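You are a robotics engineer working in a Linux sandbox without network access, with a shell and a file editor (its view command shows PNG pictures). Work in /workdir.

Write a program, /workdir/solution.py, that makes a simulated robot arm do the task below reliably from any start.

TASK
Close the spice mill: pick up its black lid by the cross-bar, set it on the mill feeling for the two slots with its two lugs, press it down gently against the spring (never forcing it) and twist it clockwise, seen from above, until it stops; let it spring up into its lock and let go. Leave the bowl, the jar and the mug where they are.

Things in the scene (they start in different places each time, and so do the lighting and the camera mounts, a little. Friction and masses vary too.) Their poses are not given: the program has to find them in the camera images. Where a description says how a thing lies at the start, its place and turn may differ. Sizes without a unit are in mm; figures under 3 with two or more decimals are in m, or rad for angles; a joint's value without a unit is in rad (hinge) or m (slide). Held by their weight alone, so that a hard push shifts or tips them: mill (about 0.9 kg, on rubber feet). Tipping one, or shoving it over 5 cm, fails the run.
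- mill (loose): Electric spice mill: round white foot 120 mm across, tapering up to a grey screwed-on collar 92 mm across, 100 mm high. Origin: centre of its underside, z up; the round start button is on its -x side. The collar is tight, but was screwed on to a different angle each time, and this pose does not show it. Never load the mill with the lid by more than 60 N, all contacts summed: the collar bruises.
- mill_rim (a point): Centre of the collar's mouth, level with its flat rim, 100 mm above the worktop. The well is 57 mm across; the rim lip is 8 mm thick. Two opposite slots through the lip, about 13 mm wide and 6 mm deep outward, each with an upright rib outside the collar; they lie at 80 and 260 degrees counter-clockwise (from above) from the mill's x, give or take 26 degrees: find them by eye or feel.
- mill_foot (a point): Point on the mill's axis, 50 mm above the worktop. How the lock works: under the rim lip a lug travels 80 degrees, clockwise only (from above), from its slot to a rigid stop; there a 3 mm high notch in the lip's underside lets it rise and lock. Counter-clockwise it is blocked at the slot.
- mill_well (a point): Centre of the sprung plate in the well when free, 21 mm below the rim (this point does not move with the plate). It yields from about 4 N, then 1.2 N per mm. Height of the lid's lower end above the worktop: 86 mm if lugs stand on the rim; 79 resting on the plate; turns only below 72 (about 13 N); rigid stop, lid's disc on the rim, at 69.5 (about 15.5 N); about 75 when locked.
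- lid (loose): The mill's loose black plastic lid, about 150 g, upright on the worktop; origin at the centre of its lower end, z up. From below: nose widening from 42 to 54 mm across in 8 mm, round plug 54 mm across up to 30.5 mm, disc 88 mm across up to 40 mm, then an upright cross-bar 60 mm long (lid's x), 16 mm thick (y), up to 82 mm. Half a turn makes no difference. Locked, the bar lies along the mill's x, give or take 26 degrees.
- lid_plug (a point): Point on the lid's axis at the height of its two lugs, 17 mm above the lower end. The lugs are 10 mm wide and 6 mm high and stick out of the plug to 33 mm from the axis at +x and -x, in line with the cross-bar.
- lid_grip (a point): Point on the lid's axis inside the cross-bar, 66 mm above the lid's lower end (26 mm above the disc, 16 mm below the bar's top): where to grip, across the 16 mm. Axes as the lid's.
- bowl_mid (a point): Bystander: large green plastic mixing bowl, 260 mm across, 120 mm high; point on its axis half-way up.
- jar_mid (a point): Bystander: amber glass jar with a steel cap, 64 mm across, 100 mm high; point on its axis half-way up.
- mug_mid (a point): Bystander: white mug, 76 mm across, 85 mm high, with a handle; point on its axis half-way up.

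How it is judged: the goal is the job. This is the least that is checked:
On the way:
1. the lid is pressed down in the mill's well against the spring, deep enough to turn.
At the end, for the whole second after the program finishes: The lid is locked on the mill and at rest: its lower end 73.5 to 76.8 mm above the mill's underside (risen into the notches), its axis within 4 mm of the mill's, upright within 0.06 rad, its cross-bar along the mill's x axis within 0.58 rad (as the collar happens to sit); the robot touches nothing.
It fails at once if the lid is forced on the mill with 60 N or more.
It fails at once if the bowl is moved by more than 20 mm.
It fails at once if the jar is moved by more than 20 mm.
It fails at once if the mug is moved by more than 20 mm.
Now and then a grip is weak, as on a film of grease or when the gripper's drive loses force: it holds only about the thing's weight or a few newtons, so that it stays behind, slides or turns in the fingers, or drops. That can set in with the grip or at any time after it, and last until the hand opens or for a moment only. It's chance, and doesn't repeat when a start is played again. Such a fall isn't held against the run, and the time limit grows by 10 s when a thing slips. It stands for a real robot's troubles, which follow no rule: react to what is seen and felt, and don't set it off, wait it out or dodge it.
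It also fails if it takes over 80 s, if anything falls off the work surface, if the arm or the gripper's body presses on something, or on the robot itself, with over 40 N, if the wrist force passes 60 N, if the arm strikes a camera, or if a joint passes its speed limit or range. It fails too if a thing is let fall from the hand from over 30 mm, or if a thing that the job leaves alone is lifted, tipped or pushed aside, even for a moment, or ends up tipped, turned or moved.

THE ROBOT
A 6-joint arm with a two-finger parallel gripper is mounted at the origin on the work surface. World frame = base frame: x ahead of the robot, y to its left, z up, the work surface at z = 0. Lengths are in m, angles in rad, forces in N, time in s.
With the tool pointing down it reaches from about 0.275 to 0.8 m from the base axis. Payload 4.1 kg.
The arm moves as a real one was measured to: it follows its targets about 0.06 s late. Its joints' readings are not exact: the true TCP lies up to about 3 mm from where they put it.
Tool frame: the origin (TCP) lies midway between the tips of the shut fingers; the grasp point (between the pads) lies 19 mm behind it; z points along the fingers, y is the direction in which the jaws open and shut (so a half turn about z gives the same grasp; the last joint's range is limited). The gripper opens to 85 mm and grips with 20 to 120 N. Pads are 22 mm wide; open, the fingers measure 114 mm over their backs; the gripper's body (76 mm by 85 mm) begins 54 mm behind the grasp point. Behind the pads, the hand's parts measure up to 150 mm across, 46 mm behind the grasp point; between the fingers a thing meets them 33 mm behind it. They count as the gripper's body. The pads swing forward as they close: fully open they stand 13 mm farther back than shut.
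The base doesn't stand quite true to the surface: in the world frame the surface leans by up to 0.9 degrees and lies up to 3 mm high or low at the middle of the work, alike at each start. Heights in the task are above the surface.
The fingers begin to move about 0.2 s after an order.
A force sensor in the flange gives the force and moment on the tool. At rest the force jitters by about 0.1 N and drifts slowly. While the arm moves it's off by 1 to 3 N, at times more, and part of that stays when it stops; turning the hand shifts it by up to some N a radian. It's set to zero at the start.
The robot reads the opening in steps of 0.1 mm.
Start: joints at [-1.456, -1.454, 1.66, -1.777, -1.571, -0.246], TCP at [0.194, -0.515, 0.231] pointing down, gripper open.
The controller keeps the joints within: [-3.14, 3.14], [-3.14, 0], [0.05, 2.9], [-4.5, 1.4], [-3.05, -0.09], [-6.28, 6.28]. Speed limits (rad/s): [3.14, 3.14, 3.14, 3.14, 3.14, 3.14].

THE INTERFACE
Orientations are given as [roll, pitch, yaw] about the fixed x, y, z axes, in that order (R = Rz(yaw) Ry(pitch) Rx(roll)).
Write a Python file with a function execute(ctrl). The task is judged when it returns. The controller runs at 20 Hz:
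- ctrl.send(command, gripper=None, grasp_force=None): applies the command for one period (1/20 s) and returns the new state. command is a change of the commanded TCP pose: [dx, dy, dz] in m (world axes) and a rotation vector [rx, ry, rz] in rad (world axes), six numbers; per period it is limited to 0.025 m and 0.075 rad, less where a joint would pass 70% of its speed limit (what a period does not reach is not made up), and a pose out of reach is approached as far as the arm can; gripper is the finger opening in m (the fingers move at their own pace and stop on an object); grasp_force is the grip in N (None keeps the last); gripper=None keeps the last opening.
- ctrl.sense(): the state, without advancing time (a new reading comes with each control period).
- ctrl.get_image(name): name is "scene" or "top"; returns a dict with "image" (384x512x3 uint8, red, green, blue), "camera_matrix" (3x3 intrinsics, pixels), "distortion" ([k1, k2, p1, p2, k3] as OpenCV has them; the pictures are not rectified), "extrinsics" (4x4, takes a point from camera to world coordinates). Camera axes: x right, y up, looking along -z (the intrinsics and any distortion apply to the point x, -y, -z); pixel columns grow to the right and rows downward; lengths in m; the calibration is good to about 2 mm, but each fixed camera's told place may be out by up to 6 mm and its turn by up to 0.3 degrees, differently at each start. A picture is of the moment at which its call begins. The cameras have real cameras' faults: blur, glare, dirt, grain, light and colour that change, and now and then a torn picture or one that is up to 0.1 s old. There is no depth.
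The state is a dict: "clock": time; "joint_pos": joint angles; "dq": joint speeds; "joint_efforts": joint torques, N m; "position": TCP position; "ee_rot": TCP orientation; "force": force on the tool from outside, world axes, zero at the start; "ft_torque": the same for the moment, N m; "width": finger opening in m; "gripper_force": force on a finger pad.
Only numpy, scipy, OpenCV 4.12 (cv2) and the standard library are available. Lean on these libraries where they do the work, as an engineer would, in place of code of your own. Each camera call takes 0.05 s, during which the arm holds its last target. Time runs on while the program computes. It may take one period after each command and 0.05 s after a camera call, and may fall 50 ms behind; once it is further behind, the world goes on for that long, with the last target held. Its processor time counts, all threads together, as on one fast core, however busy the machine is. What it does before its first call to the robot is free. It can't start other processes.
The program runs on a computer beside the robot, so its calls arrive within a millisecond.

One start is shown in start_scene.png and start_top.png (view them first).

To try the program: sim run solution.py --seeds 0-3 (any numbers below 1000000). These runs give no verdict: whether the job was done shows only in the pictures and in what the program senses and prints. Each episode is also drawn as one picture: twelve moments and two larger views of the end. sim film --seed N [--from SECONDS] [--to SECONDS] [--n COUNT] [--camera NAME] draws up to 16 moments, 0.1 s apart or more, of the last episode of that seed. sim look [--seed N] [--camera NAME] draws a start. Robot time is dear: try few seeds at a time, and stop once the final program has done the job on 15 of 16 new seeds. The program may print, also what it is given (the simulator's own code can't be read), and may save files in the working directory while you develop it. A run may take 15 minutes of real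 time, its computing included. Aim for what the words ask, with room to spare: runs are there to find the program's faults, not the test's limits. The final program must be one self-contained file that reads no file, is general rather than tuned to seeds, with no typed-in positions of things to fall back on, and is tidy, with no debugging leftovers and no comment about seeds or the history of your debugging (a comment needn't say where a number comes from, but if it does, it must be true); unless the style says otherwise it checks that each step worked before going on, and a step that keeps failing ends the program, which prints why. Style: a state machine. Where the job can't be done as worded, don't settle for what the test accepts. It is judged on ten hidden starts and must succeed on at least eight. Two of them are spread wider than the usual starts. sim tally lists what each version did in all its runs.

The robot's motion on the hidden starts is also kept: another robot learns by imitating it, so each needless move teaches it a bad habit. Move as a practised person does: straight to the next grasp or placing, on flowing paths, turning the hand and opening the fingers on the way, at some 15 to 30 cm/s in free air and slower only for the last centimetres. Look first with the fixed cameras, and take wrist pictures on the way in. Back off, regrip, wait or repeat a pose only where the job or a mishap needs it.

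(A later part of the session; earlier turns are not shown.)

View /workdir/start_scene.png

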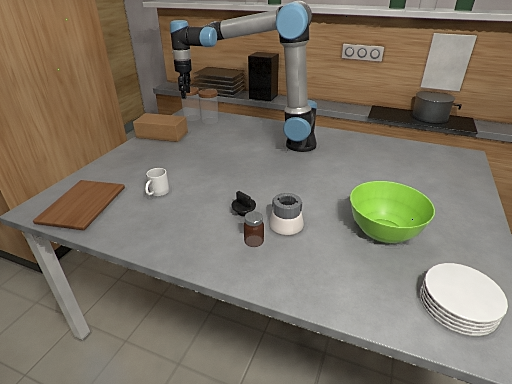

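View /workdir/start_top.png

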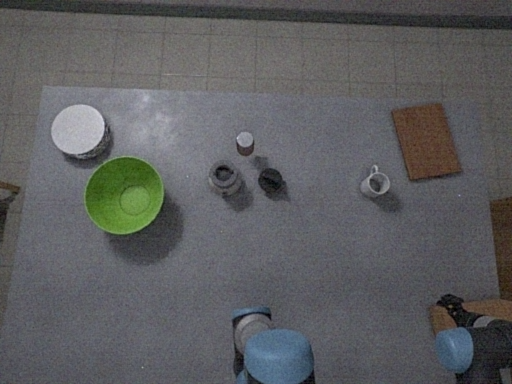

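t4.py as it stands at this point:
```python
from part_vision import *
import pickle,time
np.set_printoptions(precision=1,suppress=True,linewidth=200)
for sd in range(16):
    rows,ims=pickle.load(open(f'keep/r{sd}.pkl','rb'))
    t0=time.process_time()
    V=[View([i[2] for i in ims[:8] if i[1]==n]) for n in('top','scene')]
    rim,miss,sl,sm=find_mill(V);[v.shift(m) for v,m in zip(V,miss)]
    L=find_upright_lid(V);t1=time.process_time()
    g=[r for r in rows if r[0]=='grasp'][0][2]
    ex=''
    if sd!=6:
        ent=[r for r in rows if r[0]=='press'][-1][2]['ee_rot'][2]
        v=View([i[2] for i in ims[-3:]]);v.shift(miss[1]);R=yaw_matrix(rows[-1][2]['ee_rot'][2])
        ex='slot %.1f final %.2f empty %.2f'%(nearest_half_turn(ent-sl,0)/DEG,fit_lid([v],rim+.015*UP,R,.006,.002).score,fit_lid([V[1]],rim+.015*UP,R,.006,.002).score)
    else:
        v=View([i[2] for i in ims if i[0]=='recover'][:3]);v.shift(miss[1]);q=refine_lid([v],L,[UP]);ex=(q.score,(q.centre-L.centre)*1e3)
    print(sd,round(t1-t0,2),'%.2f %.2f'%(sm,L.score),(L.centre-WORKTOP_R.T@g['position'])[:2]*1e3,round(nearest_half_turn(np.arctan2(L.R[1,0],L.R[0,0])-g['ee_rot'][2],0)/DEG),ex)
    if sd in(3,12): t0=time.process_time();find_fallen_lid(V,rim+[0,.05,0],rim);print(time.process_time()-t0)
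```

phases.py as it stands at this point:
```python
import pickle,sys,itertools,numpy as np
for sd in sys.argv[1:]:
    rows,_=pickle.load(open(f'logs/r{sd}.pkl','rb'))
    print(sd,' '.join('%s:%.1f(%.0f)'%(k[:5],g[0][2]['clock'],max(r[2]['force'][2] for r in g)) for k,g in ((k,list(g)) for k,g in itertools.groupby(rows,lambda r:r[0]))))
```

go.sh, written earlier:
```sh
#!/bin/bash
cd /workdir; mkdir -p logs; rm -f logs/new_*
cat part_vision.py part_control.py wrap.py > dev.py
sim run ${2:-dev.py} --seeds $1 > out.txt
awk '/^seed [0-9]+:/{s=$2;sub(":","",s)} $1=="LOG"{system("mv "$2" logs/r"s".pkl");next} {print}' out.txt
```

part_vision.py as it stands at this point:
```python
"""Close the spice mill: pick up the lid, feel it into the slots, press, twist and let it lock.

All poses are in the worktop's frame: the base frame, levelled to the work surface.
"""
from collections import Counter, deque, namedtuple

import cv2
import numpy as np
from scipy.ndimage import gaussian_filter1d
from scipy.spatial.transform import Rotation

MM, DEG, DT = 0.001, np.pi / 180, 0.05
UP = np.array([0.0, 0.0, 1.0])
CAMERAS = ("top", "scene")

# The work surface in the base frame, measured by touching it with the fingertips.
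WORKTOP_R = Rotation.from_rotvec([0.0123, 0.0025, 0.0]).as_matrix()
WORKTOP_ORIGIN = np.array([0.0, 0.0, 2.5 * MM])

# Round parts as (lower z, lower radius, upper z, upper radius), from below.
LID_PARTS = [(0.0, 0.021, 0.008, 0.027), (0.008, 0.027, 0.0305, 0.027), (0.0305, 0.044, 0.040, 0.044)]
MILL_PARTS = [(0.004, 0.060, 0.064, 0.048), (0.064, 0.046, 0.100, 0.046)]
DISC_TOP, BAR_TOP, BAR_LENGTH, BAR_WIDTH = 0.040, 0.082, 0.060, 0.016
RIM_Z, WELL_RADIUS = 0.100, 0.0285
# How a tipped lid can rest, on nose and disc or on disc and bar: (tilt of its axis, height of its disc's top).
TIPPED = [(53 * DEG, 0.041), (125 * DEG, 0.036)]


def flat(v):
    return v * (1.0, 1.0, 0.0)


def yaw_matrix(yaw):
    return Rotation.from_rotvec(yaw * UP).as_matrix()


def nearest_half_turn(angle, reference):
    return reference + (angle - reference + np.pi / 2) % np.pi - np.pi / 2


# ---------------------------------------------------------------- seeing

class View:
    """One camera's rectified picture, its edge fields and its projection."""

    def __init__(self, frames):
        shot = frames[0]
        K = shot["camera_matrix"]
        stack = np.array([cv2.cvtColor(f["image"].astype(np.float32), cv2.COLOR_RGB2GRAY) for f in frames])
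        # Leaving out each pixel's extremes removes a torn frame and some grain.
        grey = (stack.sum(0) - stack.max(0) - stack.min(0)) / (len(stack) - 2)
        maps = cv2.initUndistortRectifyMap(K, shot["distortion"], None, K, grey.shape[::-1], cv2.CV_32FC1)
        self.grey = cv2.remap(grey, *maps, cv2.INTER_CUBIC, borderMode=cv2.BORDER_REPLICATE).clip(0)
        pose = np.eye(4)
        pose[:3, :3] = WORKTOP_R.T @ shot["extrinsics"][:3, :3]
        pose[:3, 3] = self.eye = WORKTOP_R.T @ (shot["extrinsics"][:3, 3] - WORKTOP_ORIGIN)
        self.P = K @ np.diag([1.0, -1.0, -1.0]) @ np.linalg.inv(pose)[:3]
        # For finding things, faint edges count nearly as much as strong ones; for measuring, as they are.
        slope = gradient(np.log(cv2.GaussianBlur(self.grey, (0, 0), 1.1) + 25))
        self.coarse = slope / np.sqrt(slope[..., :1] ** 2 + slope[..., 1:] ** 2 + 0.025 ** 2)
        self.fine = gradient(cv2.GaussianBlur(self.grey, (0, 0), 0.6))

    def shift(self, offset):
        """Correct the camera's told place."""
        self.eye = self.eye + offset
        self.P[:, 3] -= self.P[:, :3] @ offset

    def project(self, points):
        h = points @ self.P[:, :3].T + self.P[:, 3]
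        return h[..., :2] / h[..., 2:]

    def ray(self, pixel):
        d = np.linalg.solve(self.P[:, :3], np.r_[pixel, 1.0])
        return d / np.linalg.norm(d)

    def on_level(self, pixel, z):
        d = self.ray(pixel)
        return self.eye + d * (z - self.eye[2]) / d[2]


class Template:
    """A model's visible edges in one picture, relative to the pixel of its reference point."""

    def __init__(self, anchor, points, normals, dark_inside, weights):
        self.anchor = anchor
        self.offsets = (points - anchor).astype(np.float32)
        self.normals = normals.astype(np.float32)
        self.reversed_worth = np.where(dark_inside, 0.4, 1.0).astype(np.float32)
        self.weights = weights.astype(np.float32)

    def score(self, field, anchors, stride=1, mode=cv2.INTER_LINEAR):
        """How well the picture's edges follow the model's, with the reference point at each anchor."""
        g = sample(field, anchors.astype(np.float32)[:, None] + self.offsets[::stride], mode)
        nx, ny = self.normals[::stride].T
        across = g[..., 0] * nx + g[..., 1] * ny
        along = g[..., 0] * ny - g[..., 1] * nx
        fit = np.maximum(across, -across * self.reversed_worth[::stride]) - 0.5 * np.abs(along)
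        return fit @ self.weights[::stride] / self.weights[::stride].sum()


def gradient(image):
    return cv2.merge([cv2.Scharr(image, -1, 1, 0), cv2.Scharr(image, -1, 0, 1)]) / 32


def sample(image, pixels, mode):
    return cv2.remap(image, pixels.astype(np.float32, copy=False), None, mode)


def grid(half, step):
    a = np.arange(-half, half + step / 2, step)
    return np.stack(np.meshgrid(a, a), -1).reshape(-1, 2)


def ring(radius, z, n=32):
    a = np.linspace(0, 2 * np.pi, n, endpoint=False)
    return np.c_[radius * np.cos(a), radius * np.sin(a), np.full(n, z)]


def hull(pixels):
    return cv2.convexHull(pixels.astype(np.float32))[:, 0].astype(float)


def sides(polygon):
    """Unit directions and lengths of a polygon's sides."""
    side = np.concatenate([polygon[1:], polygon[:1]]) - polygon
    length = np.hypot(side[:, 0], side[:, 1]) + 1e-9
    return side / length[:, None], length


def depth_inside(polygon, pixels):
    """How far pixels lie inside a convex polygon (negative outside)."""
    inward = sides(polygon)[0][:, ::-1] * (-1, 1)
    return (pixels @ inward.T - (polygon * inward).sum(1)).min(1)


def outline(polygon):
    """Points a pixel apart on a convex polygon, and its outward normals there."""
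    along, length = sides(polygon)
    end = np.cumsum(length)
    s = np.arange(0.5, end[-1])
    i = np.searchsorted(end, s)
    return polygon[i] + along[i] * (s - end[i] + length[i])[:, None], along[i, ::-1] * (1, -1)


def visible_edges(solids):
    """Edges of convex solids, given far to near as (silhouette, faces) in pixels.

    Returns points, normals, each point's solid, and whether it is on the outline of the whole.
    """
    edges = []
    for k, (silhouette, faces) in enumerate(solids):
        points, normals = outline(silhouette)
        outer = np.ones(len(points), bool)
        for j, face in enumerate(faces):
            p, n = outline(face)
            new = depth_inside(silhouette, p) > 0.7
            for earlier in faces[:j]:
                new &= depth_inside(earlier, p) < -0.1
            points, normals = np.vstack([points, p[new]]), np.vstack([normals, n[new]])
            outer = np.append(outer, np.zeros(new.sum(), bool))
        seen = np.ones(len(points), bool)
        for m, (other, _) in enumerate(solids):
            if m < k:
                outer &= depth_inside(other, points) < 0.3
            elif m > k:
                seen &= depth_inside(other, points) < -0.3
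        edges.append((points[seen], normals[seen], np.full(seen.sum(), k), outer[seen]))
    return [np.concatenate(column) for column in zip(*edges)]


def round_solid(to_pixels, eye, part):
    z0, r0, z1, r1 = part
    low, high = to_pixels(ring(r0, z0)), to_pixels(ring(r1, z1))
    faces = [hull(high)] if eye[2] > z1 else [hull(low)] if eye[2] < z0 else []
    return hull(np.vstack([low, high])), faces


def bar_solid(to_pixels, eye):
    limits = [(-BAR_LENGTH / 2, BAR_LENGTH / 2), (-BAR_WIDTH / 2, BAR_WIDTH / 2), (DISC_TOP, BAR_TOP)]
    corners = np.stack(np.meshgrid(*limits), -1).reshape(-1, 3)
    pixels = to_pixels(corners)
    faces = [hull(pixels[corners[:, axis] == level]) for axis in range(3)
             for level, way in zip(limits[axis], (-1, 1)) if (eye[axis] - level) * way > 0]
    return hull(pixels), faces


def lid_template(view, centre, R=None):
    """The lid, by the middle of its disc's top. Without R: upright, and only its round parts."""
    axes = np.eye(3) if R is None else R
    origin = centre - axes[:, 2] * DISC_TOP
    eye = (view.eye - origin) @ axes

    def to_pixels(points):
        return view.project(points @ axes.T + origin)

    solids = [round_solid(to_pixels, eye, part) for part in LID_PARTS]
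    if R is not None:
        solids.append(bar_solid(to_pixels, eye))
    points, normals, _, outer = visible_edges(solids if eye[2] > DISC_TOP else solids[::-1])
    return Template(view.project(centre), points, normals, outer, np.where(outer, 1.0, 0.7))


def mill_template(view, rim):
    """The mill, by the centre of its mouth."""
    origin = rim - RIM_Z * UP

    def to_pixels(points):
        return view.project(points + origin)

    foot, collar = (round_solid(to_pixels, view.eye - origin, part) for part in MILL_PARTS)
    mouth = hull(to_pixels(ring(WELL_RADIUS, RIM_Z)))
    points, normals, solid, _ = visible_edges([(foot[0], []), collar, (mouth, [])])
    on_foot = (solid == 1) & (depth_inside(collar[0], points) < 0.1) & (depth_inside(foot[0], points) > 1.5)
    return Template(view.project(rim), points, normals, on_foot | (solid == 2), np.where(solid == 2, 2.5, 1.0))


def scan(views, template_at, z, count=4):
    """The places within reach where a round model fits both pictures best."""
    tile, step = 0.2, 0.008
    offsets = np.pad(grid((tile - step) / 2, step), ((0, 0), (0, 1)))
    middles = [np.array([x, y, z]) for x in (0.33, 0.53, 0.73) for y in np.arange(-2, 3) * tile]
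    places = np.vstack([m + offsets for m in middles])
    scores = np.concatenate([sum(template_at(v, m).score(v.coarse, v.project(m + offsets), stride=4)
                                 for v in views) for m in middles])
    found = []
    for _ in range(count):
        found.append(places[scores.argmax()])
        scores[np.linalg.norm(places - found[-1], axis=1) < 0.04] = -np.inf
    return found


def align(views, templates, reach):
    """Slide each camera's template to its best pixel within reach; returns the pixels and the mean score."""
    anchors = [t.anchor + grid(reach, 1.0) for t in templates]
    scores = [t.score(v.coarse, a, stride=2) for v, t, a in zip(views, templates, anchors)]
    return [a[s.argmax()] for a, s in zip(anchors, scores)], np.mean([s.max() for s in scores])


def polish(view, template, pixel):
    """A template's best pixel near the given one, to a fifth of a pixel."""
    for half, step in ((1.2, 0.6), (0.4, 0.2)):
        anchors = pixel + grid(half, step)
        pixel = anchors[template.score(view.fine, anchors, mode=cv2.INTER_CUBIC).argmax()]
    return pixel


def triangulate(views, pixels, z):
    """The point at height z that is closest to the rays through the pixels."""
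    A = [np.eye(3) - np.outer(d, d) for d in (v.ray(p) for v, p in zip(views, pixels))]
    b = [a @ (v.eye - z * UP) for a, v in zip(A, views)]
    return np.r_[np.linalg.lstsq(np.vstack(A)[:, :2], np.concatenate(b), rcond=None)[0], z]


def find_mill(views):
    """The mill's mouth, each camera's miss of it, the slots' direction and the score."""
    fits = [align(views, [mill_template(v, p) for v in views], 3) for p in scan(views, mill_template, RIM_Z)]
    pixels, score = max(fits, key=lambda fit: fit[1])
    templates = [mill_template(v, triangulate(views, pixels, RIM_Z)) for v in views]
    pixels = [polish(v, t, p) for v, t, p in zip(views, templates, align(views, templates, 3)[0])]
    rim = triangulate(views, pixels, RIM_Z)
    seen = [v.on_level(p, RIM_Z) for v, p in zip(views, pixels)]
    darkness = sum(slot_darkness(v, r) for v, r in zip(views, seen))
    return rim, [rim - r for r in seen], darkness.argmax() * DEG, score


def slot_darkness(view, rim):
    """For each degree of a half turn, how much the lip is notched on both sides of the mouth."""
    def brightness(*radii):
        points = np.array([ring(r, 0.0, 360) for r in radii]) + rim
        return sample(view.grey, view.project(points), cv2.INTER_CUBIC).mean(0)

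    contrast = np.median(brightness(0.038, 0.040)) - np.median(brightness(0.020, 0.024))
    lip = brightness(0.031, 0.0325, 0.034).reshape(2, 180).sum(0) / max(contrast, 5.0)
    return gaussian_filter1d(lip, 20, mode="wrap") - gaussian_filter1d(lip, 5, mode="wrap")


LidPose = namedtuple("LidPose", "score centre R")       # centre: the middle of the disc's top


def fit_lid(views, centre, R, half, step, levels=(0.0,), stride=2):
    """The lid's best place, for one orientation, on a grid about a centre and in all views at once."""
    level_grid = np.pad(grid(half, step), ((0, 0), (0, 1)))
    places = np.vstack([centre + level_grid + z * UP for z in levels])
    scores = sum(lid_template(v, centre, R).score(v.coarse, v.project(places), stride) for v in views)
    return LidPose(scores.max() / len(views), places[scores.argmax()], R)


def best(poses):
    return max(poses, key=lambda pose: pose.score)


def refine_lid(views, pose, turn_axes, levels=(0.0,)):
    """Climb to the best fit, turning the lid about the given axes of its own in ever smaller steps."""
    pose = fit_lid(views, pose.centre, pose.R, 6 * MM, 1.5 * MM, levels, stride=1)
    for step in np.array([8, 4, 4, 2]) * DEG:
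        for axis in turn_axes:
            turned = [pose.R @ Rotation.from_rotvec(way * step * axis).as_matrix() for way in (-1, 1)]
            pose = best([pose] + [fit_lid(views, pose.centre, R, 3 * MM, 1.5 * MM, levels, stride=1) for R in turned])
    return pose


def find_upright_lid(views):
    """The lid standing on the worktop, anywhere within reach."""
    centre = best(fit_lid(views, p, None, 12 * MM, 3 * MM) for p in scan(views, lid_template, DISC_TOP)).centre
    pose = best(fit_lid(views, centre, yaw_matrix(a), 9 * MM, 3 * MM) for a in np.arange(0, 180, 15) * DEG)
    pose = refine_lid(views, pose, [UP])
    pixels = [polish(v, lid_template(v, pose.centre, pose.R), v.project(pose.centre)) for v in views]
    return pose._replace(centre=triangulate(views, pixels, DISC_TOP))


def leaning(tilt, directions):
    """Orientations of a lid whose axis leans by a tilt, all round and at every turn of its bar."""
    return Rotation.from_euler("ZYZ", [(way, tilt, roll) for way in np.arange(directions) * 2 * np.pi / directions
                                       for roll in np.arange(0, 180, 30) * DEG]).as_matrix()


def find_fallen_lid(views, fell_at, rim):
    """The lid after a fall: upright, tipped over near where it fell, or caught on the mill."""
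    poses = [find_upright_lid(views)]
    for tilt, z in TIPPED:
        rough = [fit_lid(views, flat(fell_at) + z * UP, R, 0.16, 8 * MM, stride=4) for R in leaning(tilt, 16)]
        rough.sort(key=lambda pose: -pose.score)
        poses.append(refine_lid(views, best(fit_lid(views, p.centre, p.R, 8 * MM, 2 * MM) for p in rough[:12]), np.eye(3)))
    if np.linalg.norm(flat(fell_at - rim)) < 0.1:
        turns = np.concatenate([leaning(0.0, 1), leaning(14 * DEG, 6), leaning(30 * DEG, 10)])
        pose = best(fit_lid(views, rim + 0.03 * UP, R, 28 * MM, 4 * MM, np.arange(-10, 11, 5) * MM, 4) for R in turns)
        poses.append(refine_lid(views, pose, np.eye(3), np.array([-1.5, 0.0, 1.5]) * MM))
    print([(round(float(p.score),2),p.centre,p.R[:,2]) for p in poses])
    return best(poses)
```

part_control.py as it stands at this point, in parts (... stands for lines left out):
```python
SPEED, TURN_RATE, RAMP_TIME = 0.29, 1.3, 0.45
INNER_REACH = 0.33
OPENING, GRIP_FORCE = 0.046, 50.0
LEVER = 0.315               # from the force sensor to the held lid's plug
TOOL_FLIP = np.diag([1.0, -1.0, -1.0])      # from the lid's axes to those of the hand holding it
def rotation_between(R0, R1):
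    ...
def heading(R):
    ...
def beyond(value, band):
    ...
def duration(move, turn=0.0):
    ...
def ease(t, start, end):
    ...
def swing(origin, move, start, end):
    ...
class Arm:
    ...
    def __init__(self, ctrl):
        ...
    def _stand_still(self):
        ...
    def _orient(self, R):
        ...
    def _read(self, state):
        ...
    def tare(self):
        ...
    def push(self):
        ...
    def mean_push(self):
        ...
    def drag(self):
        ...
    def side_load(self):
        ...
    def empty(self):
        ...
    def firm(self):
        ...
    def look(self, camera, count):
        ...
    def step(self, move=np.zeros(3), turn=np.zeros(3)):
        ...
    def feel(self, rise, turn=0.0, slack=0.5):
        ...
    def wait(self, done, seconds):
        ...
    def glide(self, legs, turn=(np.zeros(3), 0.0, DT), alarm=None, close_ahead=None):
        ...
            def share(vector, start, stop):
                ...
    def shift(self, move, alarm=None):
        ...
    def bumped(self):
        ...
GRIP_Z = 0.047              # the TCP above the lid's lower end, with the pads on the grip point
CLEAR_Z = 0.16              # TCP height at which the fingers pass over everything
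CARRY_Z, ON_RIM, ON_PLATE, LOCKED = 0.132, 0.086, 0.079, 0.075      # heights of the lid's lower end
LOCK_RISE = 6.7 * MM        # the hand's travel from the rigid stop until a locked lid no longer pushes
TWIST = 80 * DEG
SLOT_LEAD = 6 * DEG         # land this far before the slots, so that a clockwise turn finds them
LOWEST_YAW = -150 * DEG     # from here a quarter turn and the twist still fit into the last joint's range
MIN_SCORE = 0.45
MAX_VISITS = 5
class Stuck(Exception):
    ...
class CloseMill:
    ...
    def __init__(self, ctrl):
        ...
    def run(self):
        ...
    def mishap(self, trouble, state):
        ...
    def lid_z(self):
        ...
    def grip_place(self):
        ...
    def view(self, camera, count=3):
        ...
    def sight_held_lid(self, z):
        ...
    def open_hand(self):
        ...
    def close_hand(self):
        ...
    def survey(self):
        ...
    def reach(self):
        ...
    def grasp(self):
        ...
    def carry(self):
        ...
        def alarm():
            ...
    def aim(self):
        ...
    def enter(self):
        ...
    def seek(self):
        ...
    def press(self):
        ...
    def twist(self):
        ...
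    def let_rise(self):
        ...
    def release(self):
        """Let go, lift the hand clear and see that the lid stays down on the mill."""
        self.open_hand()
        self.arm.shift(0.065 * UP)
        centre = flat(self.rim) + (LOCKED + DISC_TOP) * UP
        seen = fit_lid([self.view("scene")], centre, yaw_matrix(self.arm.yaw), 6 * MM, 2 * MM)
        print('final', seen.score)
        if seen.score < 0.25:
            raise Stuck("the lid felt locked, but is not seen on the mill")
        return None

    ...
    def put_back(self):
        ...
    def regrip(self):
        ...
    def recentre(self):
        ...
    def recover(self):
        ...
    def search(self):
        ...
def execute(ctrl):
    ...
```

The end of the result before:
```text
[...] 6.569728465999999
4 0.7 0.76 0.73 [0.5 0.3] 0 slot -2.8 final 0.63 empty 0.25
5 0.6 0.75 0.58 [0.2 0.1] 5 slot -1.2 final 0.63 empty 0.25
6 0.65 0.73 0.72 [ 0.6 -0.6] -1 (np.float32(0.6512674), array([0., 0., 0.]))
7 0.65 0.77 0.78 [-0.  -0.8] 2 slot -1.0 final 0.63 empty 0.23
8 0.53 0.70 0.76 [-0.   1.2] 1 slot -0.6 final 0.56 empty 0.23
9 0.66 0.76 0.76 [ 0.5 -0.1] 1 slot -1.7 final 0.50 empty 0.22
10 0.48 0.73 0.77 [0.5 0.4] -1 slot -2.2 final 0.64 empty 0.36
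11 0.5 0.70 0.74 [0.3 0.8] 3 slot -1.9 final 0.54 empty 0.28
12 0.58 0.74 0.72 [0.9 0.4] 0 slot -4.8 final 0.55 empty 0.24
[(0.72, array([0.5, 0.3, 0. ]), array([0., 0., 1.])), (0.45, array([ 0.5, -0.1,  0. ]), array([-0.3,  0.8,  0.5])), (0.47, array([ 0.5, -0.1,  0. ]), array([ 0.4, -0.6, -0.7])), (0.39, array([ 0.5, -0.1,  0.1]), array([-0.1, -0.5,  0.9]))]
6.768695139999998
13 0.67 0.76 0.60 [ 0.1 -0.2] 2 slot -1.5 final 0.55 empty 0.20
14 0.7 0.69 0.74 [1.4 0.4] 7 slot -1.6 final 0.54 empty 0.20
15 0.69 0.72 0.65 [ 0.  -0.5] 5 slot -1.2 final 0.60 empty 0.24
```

```bash
cd /workdir; python3 - <<'E'
s=open('part_vision.py').read()
a=s.index('        # For finding things');b=s.index('    def shift(')
s=s[:a]+'''        self.coarse, self.sharp = edge_field(self.grey, 1.1, 1.0), edge_field(self.grey, 0.6, 0.6)
        self.slope = gradient(cv2.GaussianBlur(self.grey, (0, 0), 0.6))     # unflattened, for measuring

'''+s[b:]
s=s.replace("view.fine","view.slope")
s=s.replace('''def sample(image''','''def edge_field(grey, blur, flatten):
    """Gradient of log brightness, flattened so that faint edges count nearly as much as strong ones."""
    g = gradient(np.log(cv2.GaussianBlur(grey, (0, 0), blur) + 25))
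    return g * (g[..., :1] ** 2 + g[..., 1:] ** 2 + 0.025 ** 2) ** (-flatten / 2)


def sample(image''')
a=s.index('def fit_lid');b=s.index('def find_upright_lid')
s=s[:a]+'''def fit_lid(views, centre, R, half, step, levels=(0.0,), stride=2, sharp=False):
    """The lid's best place, for one orientation, on a grid about a centre and in all views at once."""
    level_grid = np.pad(grid(half, step), ((0, 0), (0, 1)))
    places = np.vstack([centre + level_grid + z * UP for z in levels])
    scores = sum(lid_template(v, centre, R).score(v.sharp if sharp else v.coarse, v.project(places), stride)
                 for v in views)
    return LidPose(scores.max() / len(views), places[scores.argmax()], R)


def best(poses):
    return max(poses, key=lambda pose: pose.score)


def refine_lid(views, pose, turn_axes, levels=(0.0,)):
    """Climb to the best fit, turning the lid about the given axes of its own in ever smaller steps."""
    def fit(R, half):
        return fit_lid(views, pose.centre, R, half, 1.5 * MM, levels, stride=1, sharp=True)

    pose = fit(pose.R, 6 * MM)
    for step in np.array([10, 6, 3, 2]) * DEG:
        for axis in turn_axes:
            turned = [pose.R @ Rotation.from_rotvec(way * step * axis).as_matrix() for way in (-1, 1)]
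            pose = best([pose] + [fit(R, 3 * MM) for R in turned])
    return pose._replace(score=fit_lid(views, pose.centre, pose.R, 1.5 * MM, 1.5 * MM).score)


'''+s[b:]
a=s.index('    poses = [find_upright_lid(views)]');b=s.index('    if np.linalg.norm(flat(fell_at - rim))')
s=s[:a]+'''    poses = [find_upright_lid(views)]
    if poses[0].score > 0.66:
        return poses[0]
    for tilt, z in TIPPED:
        rough = [fit_lid(views, flat(fell_at) + z * UP, R, 0.16, 10 * MM, stride=5) for R in leaning(tilt, 14)]
        rough.sort(key=lambda pose: -pose.score)
        pose = best(fit_lid(views, p.centre, p.R, 8 * MM, 2 * MM) for p in rough[:12])
        poses.append(refine_lid(views, pose, np.eye(3)))
    poses = [pose for pose in poses if np.linalg.norm(flat(pose.centre - rim)) > 0.07]
'''+s[b:]
s=s.replace("    return best(poses)\n\n","    return best(poses + [LidPose(0.0, fell_at, np.eye(3))])\n\n") if False else s
s=s.replace('''    return max(poses, key=lambda pose: pose.score)''','''    return max(poses, key=lambda pose: pose.score, default=LidPose(0.0, np.zeros(3), np.eye(3)))''')
open('part_vision.py','w').write(s)
E
sed -i 's/seen.score < 0.25/seen.score < 0.38/' part_control.py
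OPENBLAS_NUM_THREADS=1 python3 t4.py
cat > inject.py <<'E'

# test harness only: open the fingers at a chosen moment to imitate a dropped lid
_send=_Log.send
def _drop(s,cmd,gripper=None,grasp_force=None):
    s.n=getattr(s,'n',0)+(s.tag==_TAG)
    if _AT<=s.n<_AT+_LEN and not getattr(s,'done',0): gripper=0.03; s.k=getattr(s,'k',0)+1; s.done=s.k>=_LEN
    return _send(s,cmd,gripper,grasp_force)
_Log.send=_drop
E
mk(){ cat part_vision.py part_control.py wrap.py inject.py > drop.py; echo "_TAG,_AT,_LEN='$1',$2,3" >> drop.py; }
mk carry 22; ./go.sh 20-21 drop.py; python3 phases.py 20 21
```

```text
0 0.59 0.61 0.78 [0.1 0.8] 3 slot 0.6 final 0.68 empty 0.29
1 0.6 0.76 0.71 [ 1.1 -0.7] -3 slot -0.6 final 0.59 empty 0.25
2 0.57 0.70 0.76 [ 0.1 -0.6] 1 slot 1.3 final 0.57 empty 0.26
3 0.58 0.72 0.79 [ 0.1 -0.4] 0 slot -0.7 final 0.62 empty 0.24
0.28748951499999986
4 0.51 0.76 0.73 [0.5 0.3] 1 slot -2.8 final 0.63 empty 0.25
5 0.58 0.75 0.56 [0.  0.2] -4 slot -1.2 final 0.63 empty 0.25
6 0.7 0.73 0.72 [ 0.5 -0.3] 0 (np.float32(0.64900094), array([0., 0., 0.]))
7 0.7 0.77 0.78 [-0.2 -0.5] 1 slot -1.0 final 0.63 empty 0.23
8 0.7 0.70 0.76 [0.1 1.3] 2 slot -0.6 final 0.56 empty 0.23
9 0.7 0.76 0.76 [ 0.7 -0.1] 0 slot -1.7 final 0.50 empty 0.22
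10 0.71 0.73 0.76 [0.3 0.2] 0 slot -2.2 final 0.64 empty 0.36
11 0.7 0.70 0.73 [0.1 0.3] 0 slot -1.9 final 0.54 empty 0.28
12 0.71 0.74 0.73 [0.7 0.3] 0 slot -4.8 final 0.55 empty 0.24
0.40742359900000125
13 0.7 0.76 0.59 [-0.4  0.1] 0 slot -1.5 final 0.55 empty 0.20
14 0.69 0.69 0.74 [1.4 0.5] -3 slot -1.6 final 0.54 empty 0.20
15 0.7 0.72 0.65 [ 0.1 -0.1] 3 slot -1.2 final 0.60 empty 0.24
seed 20: stopped at 12.42 s: the arm or the gripper's body pressed on something with over 40 N (12.42 s, 1.24 s of it while the program computed)
  peaks (forces smoothed over 0.04 s; joint_speed as a share of its limit): {'wrist_N': 5.21, 'joint_speed': 0.7}
  printed:
    survey [ 0.4343 -0.2346  0.1   ] [0.4595 0.2485 0.04  ] 0.7630516 0.7355246
    the lid slipped out of the fingers; next: recover
    [(0.53, array([0.4035, 0.0298, 0.04  ]), array([0., 0., 1.])), (0.66, array([0.4076, 0.0292, 0.041 ]), array([-0.6721, -0.4354,  0.5989])), (0.54, array([0.4151, 0.0342, 0.036 ]), array([ 0.7262,  0.3632, -0.5838]))]
seed 21: ran (38.13 s, 2.62 s of it while the program computed)
  peaks (forces smoothed over 0.04 s; joint_speed as a share of its limit): {'wrist_N': 31.89, 'joint_speed': 0.7}
  printed:
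    survey [ 0.6155 -0.1738  0.1   ] [0.5879 0.1547 0.04  ] 0.7627251 0.67867154
    the lid slipped out of the fingers; next: recover
    [(0.58, array([ 0.6304, -0.0638,  0.04  ]), array([0., 0., 1.])), (0.65, array([ 0.629 , -0.0629,  0.041 ]), array([ 0.371 , -0.7369,  0.5651])), (0.49, array([ 0.6265, -0.0674,  0.036 ]), array([-0.3505, -0.5765, -0.7381])), (0.44, array([ 0.6105, -0.1723,  0.125 ]), array([-0.4821, -0.1315,  0.8662]))]
    the hand bumped into something; next: search
    [(0.59, array([ 0.6307, -0.0634,  0.04  ]), array([0., 0., 1.])), (0.63, array([ 0.6302, -0.0636,  0.041 ]), array([ 0.3546, -0.7232,  0.5927])), (0.5, array([ 0.6252, -0.0666,  0.036 ]), array([-0.3397, -0.7419, -0.5781])), (0.4, array([ 0.5893, -0.1537,  0.12  ]), array([ 0.121 , -0.2095,  0.9703]))]
    the hand bumped into something; next: search
    sight [-0.7923 -2.6719 -0.    ] -1.1050841673173892 0.47917357
    risen 6.900000000000045 turned 79.89305896381079 slot err -2.4587494731235284
    final 0.5019414
    The lid is locked on the mill.
seed 20 drawn, picture: /workdir/pics/film_39_20.png
seed 21 drawn, picture: /workdir/pics/film_39_21.png
2 run
Traceback (most recent call last):
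  File "/workdir/phases.py", line 3, in <module>
    rows,_=pickle.load(open(f'logs/r{sd}.pkl','rb'))
                       ~~~~^^^^^^^^^^^^^^^^^^^^^^^^
FileNotFoundError: [Errno 2] No such file or directory: 'logs/r20.pkl'
```

```bash
cd /workdir; python3 phases.py 21; python3 - <<'E'
import pickle,numpy as np
np.set_printoptions(precision=2,suppress=True,linewidth=200)
rows,_=pickle.load(open('logs/r21.pkl','rb'))
for i,(t,c,s) in enumerate(rows):
    if 9<s['clock']<27 and t=='reach' and (i%3==0 or rows[i+3][0]!=t): print(round(s['clock'],2),t,c*1e3,(s['position']-c)*1e3,s['joint_pos'],abs(s['dq']).max().round(1),s['force'],s['ft_torque'])
E
sim film --seed 20 --from 5 --to 12.4 --n 16
```

View /workdir/pics/film_39_20.png

View /workdir/pics/film_39_21.png

```text
21 reach:0.6(2) grasp:4.4(2) carry:4.7(2) recov:6.4(0) searc:6.8(2) reach:10.6(54) searc:12.7(3) reach:16.9(11) searc:19.9(11) reach:23.1(2) grasp:25.9(2) carry:26.1(1) aim:27.9(-0) enter:28.6(4) seek:30.2(4) press:30.9(19) twist:32.7(14) let_r:34.9(12) relea:35.8(3)
10.73 reach [ 394.08 -485.5   234.85] [-1.92 -1.57  0.46] [-1.11 -1.27  1.42 -1.7  -1.57 -2.25] 0.1 [-2.67 -0.05  0.84] [-0.08  0.06 -0.04]
10.88 reach [ 410.4  -471.69  230.85] [-7.89 -6.56  1.98] [-1.09 -1.25  1.39 -1.66 -1.57 -2.21] 0.5 [-2.82 -1.11  0.43] [-0.12  0.08 -0.01]
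11.03 reach [ 440.2  -446.44  223.55] [-12.05 -10.24   3.14] [-1.03 -1.19  1.31 -1.57 -1.58 -2.12] 0.8 [-3.95 -0.44  0.33] [-0.2  -0.09 -0.04]
11.18 reach [ 472.83 -418.81  215.55] [-12.14 -10.44   3.12] [-0.96 -1.11  1.2  -1.44 -1.57 -2.02] 0.9 [-2.1  -1.42 -0.25] [-0.3  -0.27 -0.07]
11.33 reach [ 505.46 -391.17  207.56] [-12.09 -10.42   3.09] [-0.9  -1.02  1.08 -1.31 -1.55 -1.92] 0.9 [-2.4   0.07  0.25] [-0.43 -0.35 -0.08]
11.48 reach [ 538.09 -363.54  199.56] [-12.08 -10.42   3.11] [-0.85 -0.92  0.94 -1.17 -1.51 -1.83] 1.0 [-4.57  1.58 -0.42] [-0.59 -0.41 -0.08]
11.63 reach [ 570.72 -335.91  191.57] [-12.07 -10.44   3.14] [-0.8  -0.81  0.78 -1.03 -1.47 -1.76] 1.2 [-3.11  0.61  0.81] [-0.72 -0.48 -0.08]
11.78 reach [ 603.35 -308.27  183.57] [-12.03 -10.48   3.24] [-0.76 -0.68  0.59 -0.87 -1.42 -1.69] 1.5 [-2.54  0.05  2.63] [-0.86 -0.53 -0.08]
11.93 reach [ 635.98 -280.64  175.58] [-13.56 -12.42   3.84] [-0.72 -0.51  0.31 -0.67 -1.36 -1.64] 2.2 [-1.07  1.76 -0.49] [-0.93 -0.83 -0.31]
12.08 reach [ 668.52 -253.07  167.6 ] [-27.97 -14.39   1.9 ] [-0.7  -0.36  0.06 -0.51 -1.31 -1.6 ] 0.5 [-2.82  1.33  2.26] [-1.13 -0.6  -0.09]
12.23 reach [ 694.87 -229.87  160.61] [-40.84  -1.64  -4.93] [-0.67 -0.32  0.05 -0.47 -1.24 -1.57] 0.4 [-2.74  2.42  2.52] [-1.2  -0.62 -0.17]
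12.38 reach [ 701.94 -211.58  151.36] [-38.84   2.87  -5.71] [-0.65 -0.32  0.08 -0.47 -1.2  -1.55] 1.3 [-1.09  1.07  1.67] [-1.26 -0.67 -0.19]
12.53 reach [ 692.27 -189.52  135.28] [-33.39  -0.48  -2.31] [-0.63 -0.45  0.39 -0.63 -1.19 -1.54] 2.1 [-2.78  0.03  2.5 ] [-1.25 -0.57 -0.09]
12.58 reach [ 687.88 -180.75  128.73] [-33.1   -1.12  -1.31] [-0.63 -0.49  0.48 -0.69 -1.18 -1.53] 1.9 [-2.28  0.71  3.43] [-1.25 -0.55 -0.08]
12.63 reach [ 683.43 -171.86  122.1 ] [-33.08  -1.27  -0.87] [-0.62 -0.53  0.57 -0.74 -1.18 -1.53] 1.7 [-4.69  0.63  1.42] [-1.24 -0.57 -0.1 ]
12.68 reach [ 678.98 -162.98  115.47] [-32.55  -1.4    0.31] [-0.62 -0.56  0.65 -0.79 -1.17 -1.53] 1.4 [ 10.78 -13.2   53.52] [ 5.15  1.4  -1.27]
16.98 reach [ 417.43 -562.09  234.4 ] [-38.91   8.3   -8.36] [-1.18 -1.18  1.34 -1.76 -1.56 -1.8 ] 0.0 [-1.15  0.43  0.11] [-0.    0.06 -0.03]
17.13 reach [ 427.37 -551.54  232.31] [-43.57   3.48  -7.4 ] [-1.17 -1.18  1.33 -1.74 -1.56 -1.78] 0.3 [-2.27 -0.22  0.82] [-0.07  0.13 -0.02]
17.28 reach [ 451.19 -526.25  227.31] [-48.49  -1.83  -6.32] [-1.13 -1.15  1.29 -1.67 -1.56 -1.75] 0.6 [-2.16 -0.22  0.53] [-0.12  0.05 -0.  ]
17.43 reach [ 480.62 -495.02  221.13] [-49.37  -2.97  -6.07] [-1.07 -1.11  1.22 -1.56 -1.55 -1.69] 0.7 [-2.68  0.23 -0.02] [-0.2  -0.1  -0.03]
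17.58 reach [ 510.14 -463.68  214.93] [-49.28  -2.92  -6.1 ] [-1.01 -1.05  1.15 -1.45 -1.54 -1.64] 0.7 [-1.34  0.96  0.3 ] [-0.34 -0.17 -0.04]
17.73 reach [ 539.67 -432.34  208.73] [-49.27  -2.91  -6.1 ] [-0.96 -0.99  1.06 -1.34 -1.51 -1.6 ] 0.7 [-1.2  -0.62  0.56] [-0.44 -0.24 -0.03]
17.88 reach [ 569.19 -401.    202.53] [-49.28  -2.92  -6.09] [-0.9  -0.92  0.96 -1.22 -1.48 -1.56] 0.8 [-2.87  0.64  1.98] [-0.59 -0.3  -0.06]
18.03 reach [ 598.72 -369.66  196.33] [-49.28  -2.93  -6.08] [-0.85 -0.84  0.85 -1.11 -1.44 -1.52] 0.8 [-1.3   0.26  2.19] [-0.72 -0.34 -0.06]
18.18 reach [ 628.24 -338.32  190.13] [-49.27  -2.94  -6.04] [-0.81 -0.75  0.72 -0.99 -1.4  -1.5 ] 1.0 [-2.09  2.94  0.08] [-0.83 -0.41 -0.07]
18.33 reach [ 657.77 -306.98  183.93] [-49.23  -2.97  -5.94] [-0.76 -0.64  0.55 -0.85 -1.35 -1.48] 1.3 [-3.79  0.69  0.77] [-0.96 -0.47 -0.09]
18.48 reach [ 687.29 -275.65  177.74] [-49.55  -3.79  -5.55] [-0.72 -0.49  0.3  -0.67 -1.3  -1.47] 2.1 [-1.37  3.39  1.66] [-0.98 -0.71 -0.29]
18.63 reach [ 715.87 -245.31  171.73] [-60.03  -4.39  -8.28] [-0.68 -0.35  0.06 -0.51 -1.25 -1.46] 0.4 [-4.14  2.75  3.31] [-1.19 -0.56 -0.12]
18.78 reach [ 733.59 -222.64  165.72] [-66.9    6.6  -12.37] [-0.65 -0.32  0.05 -0.47 -1.2  -1.46] 0.2 [-1.01  0.97  1.35] [-1.18 -0.59 -0.14]
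18.93 reach [ 732.18 -203.56  153.81] [-61.13   7.6  -10.82] [-0.63 -0.38  0.21 -0.55 -1.18 -1.46] 2.1 [-1.01  0.48  0.99] [-1.26 -0.63 -0.18]
19.08 reach [ 720.55 -179.51  134.66] [-59.     5.52  -7.38] [-0.62 -0.51  0.51 -0.72 -1.17 -1.45] 1.8 [-1.42  0.89  2.79] [-1.24 -0.53 -0.08]
19.23 reach [ 707.9  -153.56  113.96] [-59.1    5.49  -7.06] [-0.6  -0.59  0.73 -0.86 -1.16 -1.44] 1.3 [-0.97  1.86  2.23] [-1.25 -0.56 -0.08]
19.38 reach [ 695.25 -127.62   93.25] [-59.12   5.53  -7.18] [-0.58 -0.65  0.9  -0.98 -1.14 -1.43] 1.0 [-2.53  0.71  3.36] [-1.28 -0.54 -0.09]
19.53 reach [ 682.84 -102.14   72.93] [-59.12   5.9   -7.5 ] [-0.56 -0.7   1.04 -1.08 -1.13 -1.41] 0.8 [-3.02  2.78  1.81] [-1.22 -0.5  -0.05]
19.68 reach [674.   -84.01  58.46] [-61.1    9.81 -10.38] [-0.55 -0.73  1.14 -1.16 -1.11 -1.4 ] 0.5 [1.11 0.95 2.23] [-1.11 -0.82 -0.44]
19.78 reach [671.55 -79.    54.46] [-62.71  13.12 -12.91] [-0.54 -0.74  1.18 -1.18 -1.11 -1.4 ] 0.2 [0.69 1.15 6.44] [-0.52 -0.51 -0.39]
19.83 reach [671.17 -78.22  53.83] [-63.23  14.34 -13.74] [-0.54 -0.74  1.19 -1.19 -1.11 -1.39] 0.1 [1.1  1.18 6.89] [-0.42 -0.52 -0.41]
19.88 reach [671.09 -78.05  53.7 ] [-63.49  14.98 -14.26] [-0.54 -0.74  1.19 -1.2  -1.11 -1.39] 0.0 [ 2.34 -2.03 11.47] [-0.38 -0.3  -0.23]
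23.18 reach [ 480.96 -467.63  243.69] [-64.98  12.97 -14.71] [-1.05 -1.31  1.49 -1.78 -1.56 -1.63] 0.1 [-2.48 -0.49  1.01] [-0.09  0.05 -0.02]
23.32 reach [ 489.7  -447.95  240.69] [-68.19   5.79 -13.7 ] [-1.04 -1.32  1.51 -1.78 -1.56 -1.61] 0.3 [-3.25 -0.77 -0.13] [-0.16  0.07 -0.02]
23.48 reach [ 505.68 -411.98  235.19] [-70.39   0.68 -12.91] [-0.99 -1.34  1.56 -1.8  -1.56 -1.55] 0.5 [-1.04 -0.09  0.82] [-0.05  0.03  0.01]
23.62 reach [ 523.16 -372.6   229.18] [-70.44   0.48 -12.79] [-0.92 -1.37  1.6  -1.82 -1.56 -1.48] 0.5 [-3.01  1.4  -0.09] [ 0.   -0.02 -0.01]
23.77 reach [ 540.65 -333.23  223.17] [-70.42   0.52 -12.76] [-0.85 -1.39  1.64 -1.84 -1.56 -1.4 ] 0.5 [-0.77  1.2  -0.55] [ 0.    0.01 -0.01]
23.93 reach [ 558.14 -293.86  217.16] [-70.42   0.52 -12.77] [-0.78 -1.4   1.67 -1.85 -1.56 -1.32] 0.5 [-1.52 -1.03  0.78] [ 0.01 -0.   -0.  ]
24.07 reach [ 575.62 -254.48  211.14] [-70.42   0.52 -12.77] [-0.71 -1.4   1.69 -1.86 -1.56 -1.24] 0.6 [-1.96 -0.44 -0.32] [-0.01 -0.01 -0.01]
24.23 reach [ 593.11 -215.11  205.13] [-70.41   0.5  -12.74] [-0.63 -1.4   1.7  -1.88 -1.56 -1.15] 0.6 [-2.62 -0.12  0.65] [-0.   -0.02 -0.01]
24.38 reach [ 610.6  -175.73  199.12] [-70.42   0.51 -12.83] [-0.55 -1.39  1.7  -1.89 -1.56 -1.06] 0.6 [-3.08  0.36  0.46] [-0.01 -0.03 -0.  ]
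24.52 reach [ 628.09 -136.36  193.11] [-70.43   0.5  -12.77] [-0.48 -1.37  1.69 -1.9  -1.56 -0.98] 0.6 [-2.31  0.74 -0.21] [-0.01 -0.02  0.01]
24.68 reach [645.57 -96.99 187.09] [-70.44   0.5  -12.76] [-0.4  -1.34  1.67 -1.9  -1.56 -0.89] 0.6 [-1.76  0.81  1.41] [-0.01 -0.01 -0.02]
24.82 reach [662.65 -58.54 181.22] [-70.12   1.24 -12.88] [-0.33 -1.31  1.65 -1.91 -1.56 -0.81] 0.5 [-2.63  0.81 -0.92] [ 0.02 -0.04 -0.01]
24.98 reach [674.45 -31.93 174.63] [-67.51   7.2  -12.06] [-0.27 -1.27  1.62 -1.91 -1.56 -0.74] 0.3 [-1.04  0.93  2.26] [ 0.14 -0.1   0.01]
25.12 reach [677.96 -23.75 158.04] [-64.45  13.87  -7.39] [-0.24 -1.25  1.62 -1.94 -1.56 -0.71] 0.3 [-1.27  0.87  1.29] [ 0.09 -0.08 -0.  ]
25.27 reach [677.96 -23.24 129.41] [-63.72  15.2   -3.37] [-0.24 -1.23  1.66 -2.   -1.56 -0.71] 0.5 [-2.08 -1.02  0.05] [-0.02 -0.03 -0.01]
25.43 reach [677.88 -22.85  98.05] [-63.87  15.13  -3.36] [-0.24 -1.19  1.7  -2.07 -1.56 -0.71] 0.5 [-1.82  0.16  0.81] [-0.03 -0.03 -0.01]
25.57 reach [677.82 -22.55  73.33] [-64.08  15.19  -7.22] [-0.24 -1.16  1.73 -2.14 -1.56 -0.71] 0.4 [-0.84  0.54  0.02] [-0.02 -0.03 -0.  ]
25.73 reach [677.79 -22.43  63.56] [-64.2   15.27 -13.05] [-0.24 -1.14  1.75 -2.17 -1.56 -0.71] 0.1 [-1.68 -0.01 -1.49] [-0.03 -0.04 -0.01]
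25.77 reach [677.79 -22.42  62.99] [-64.16  15.28 -14.39] [-0.24 -1.14  1.75 -2.18 -1.56 -0.71] 0.1 [-1.67  0.39 -1.26] [-0.02 -0.04 -0.01]
25.82 reach [677.79 -22.42  62.93] [-64.13  15.29 -15.09] [-0.24 -1.13  1.75 -2.18 -1.56 -0.71] 0.0 [-2.02  0.71 -0.25] [-0.03 -0.03 -0.02]
picture: /workdir/pics/part_1_20.png
```

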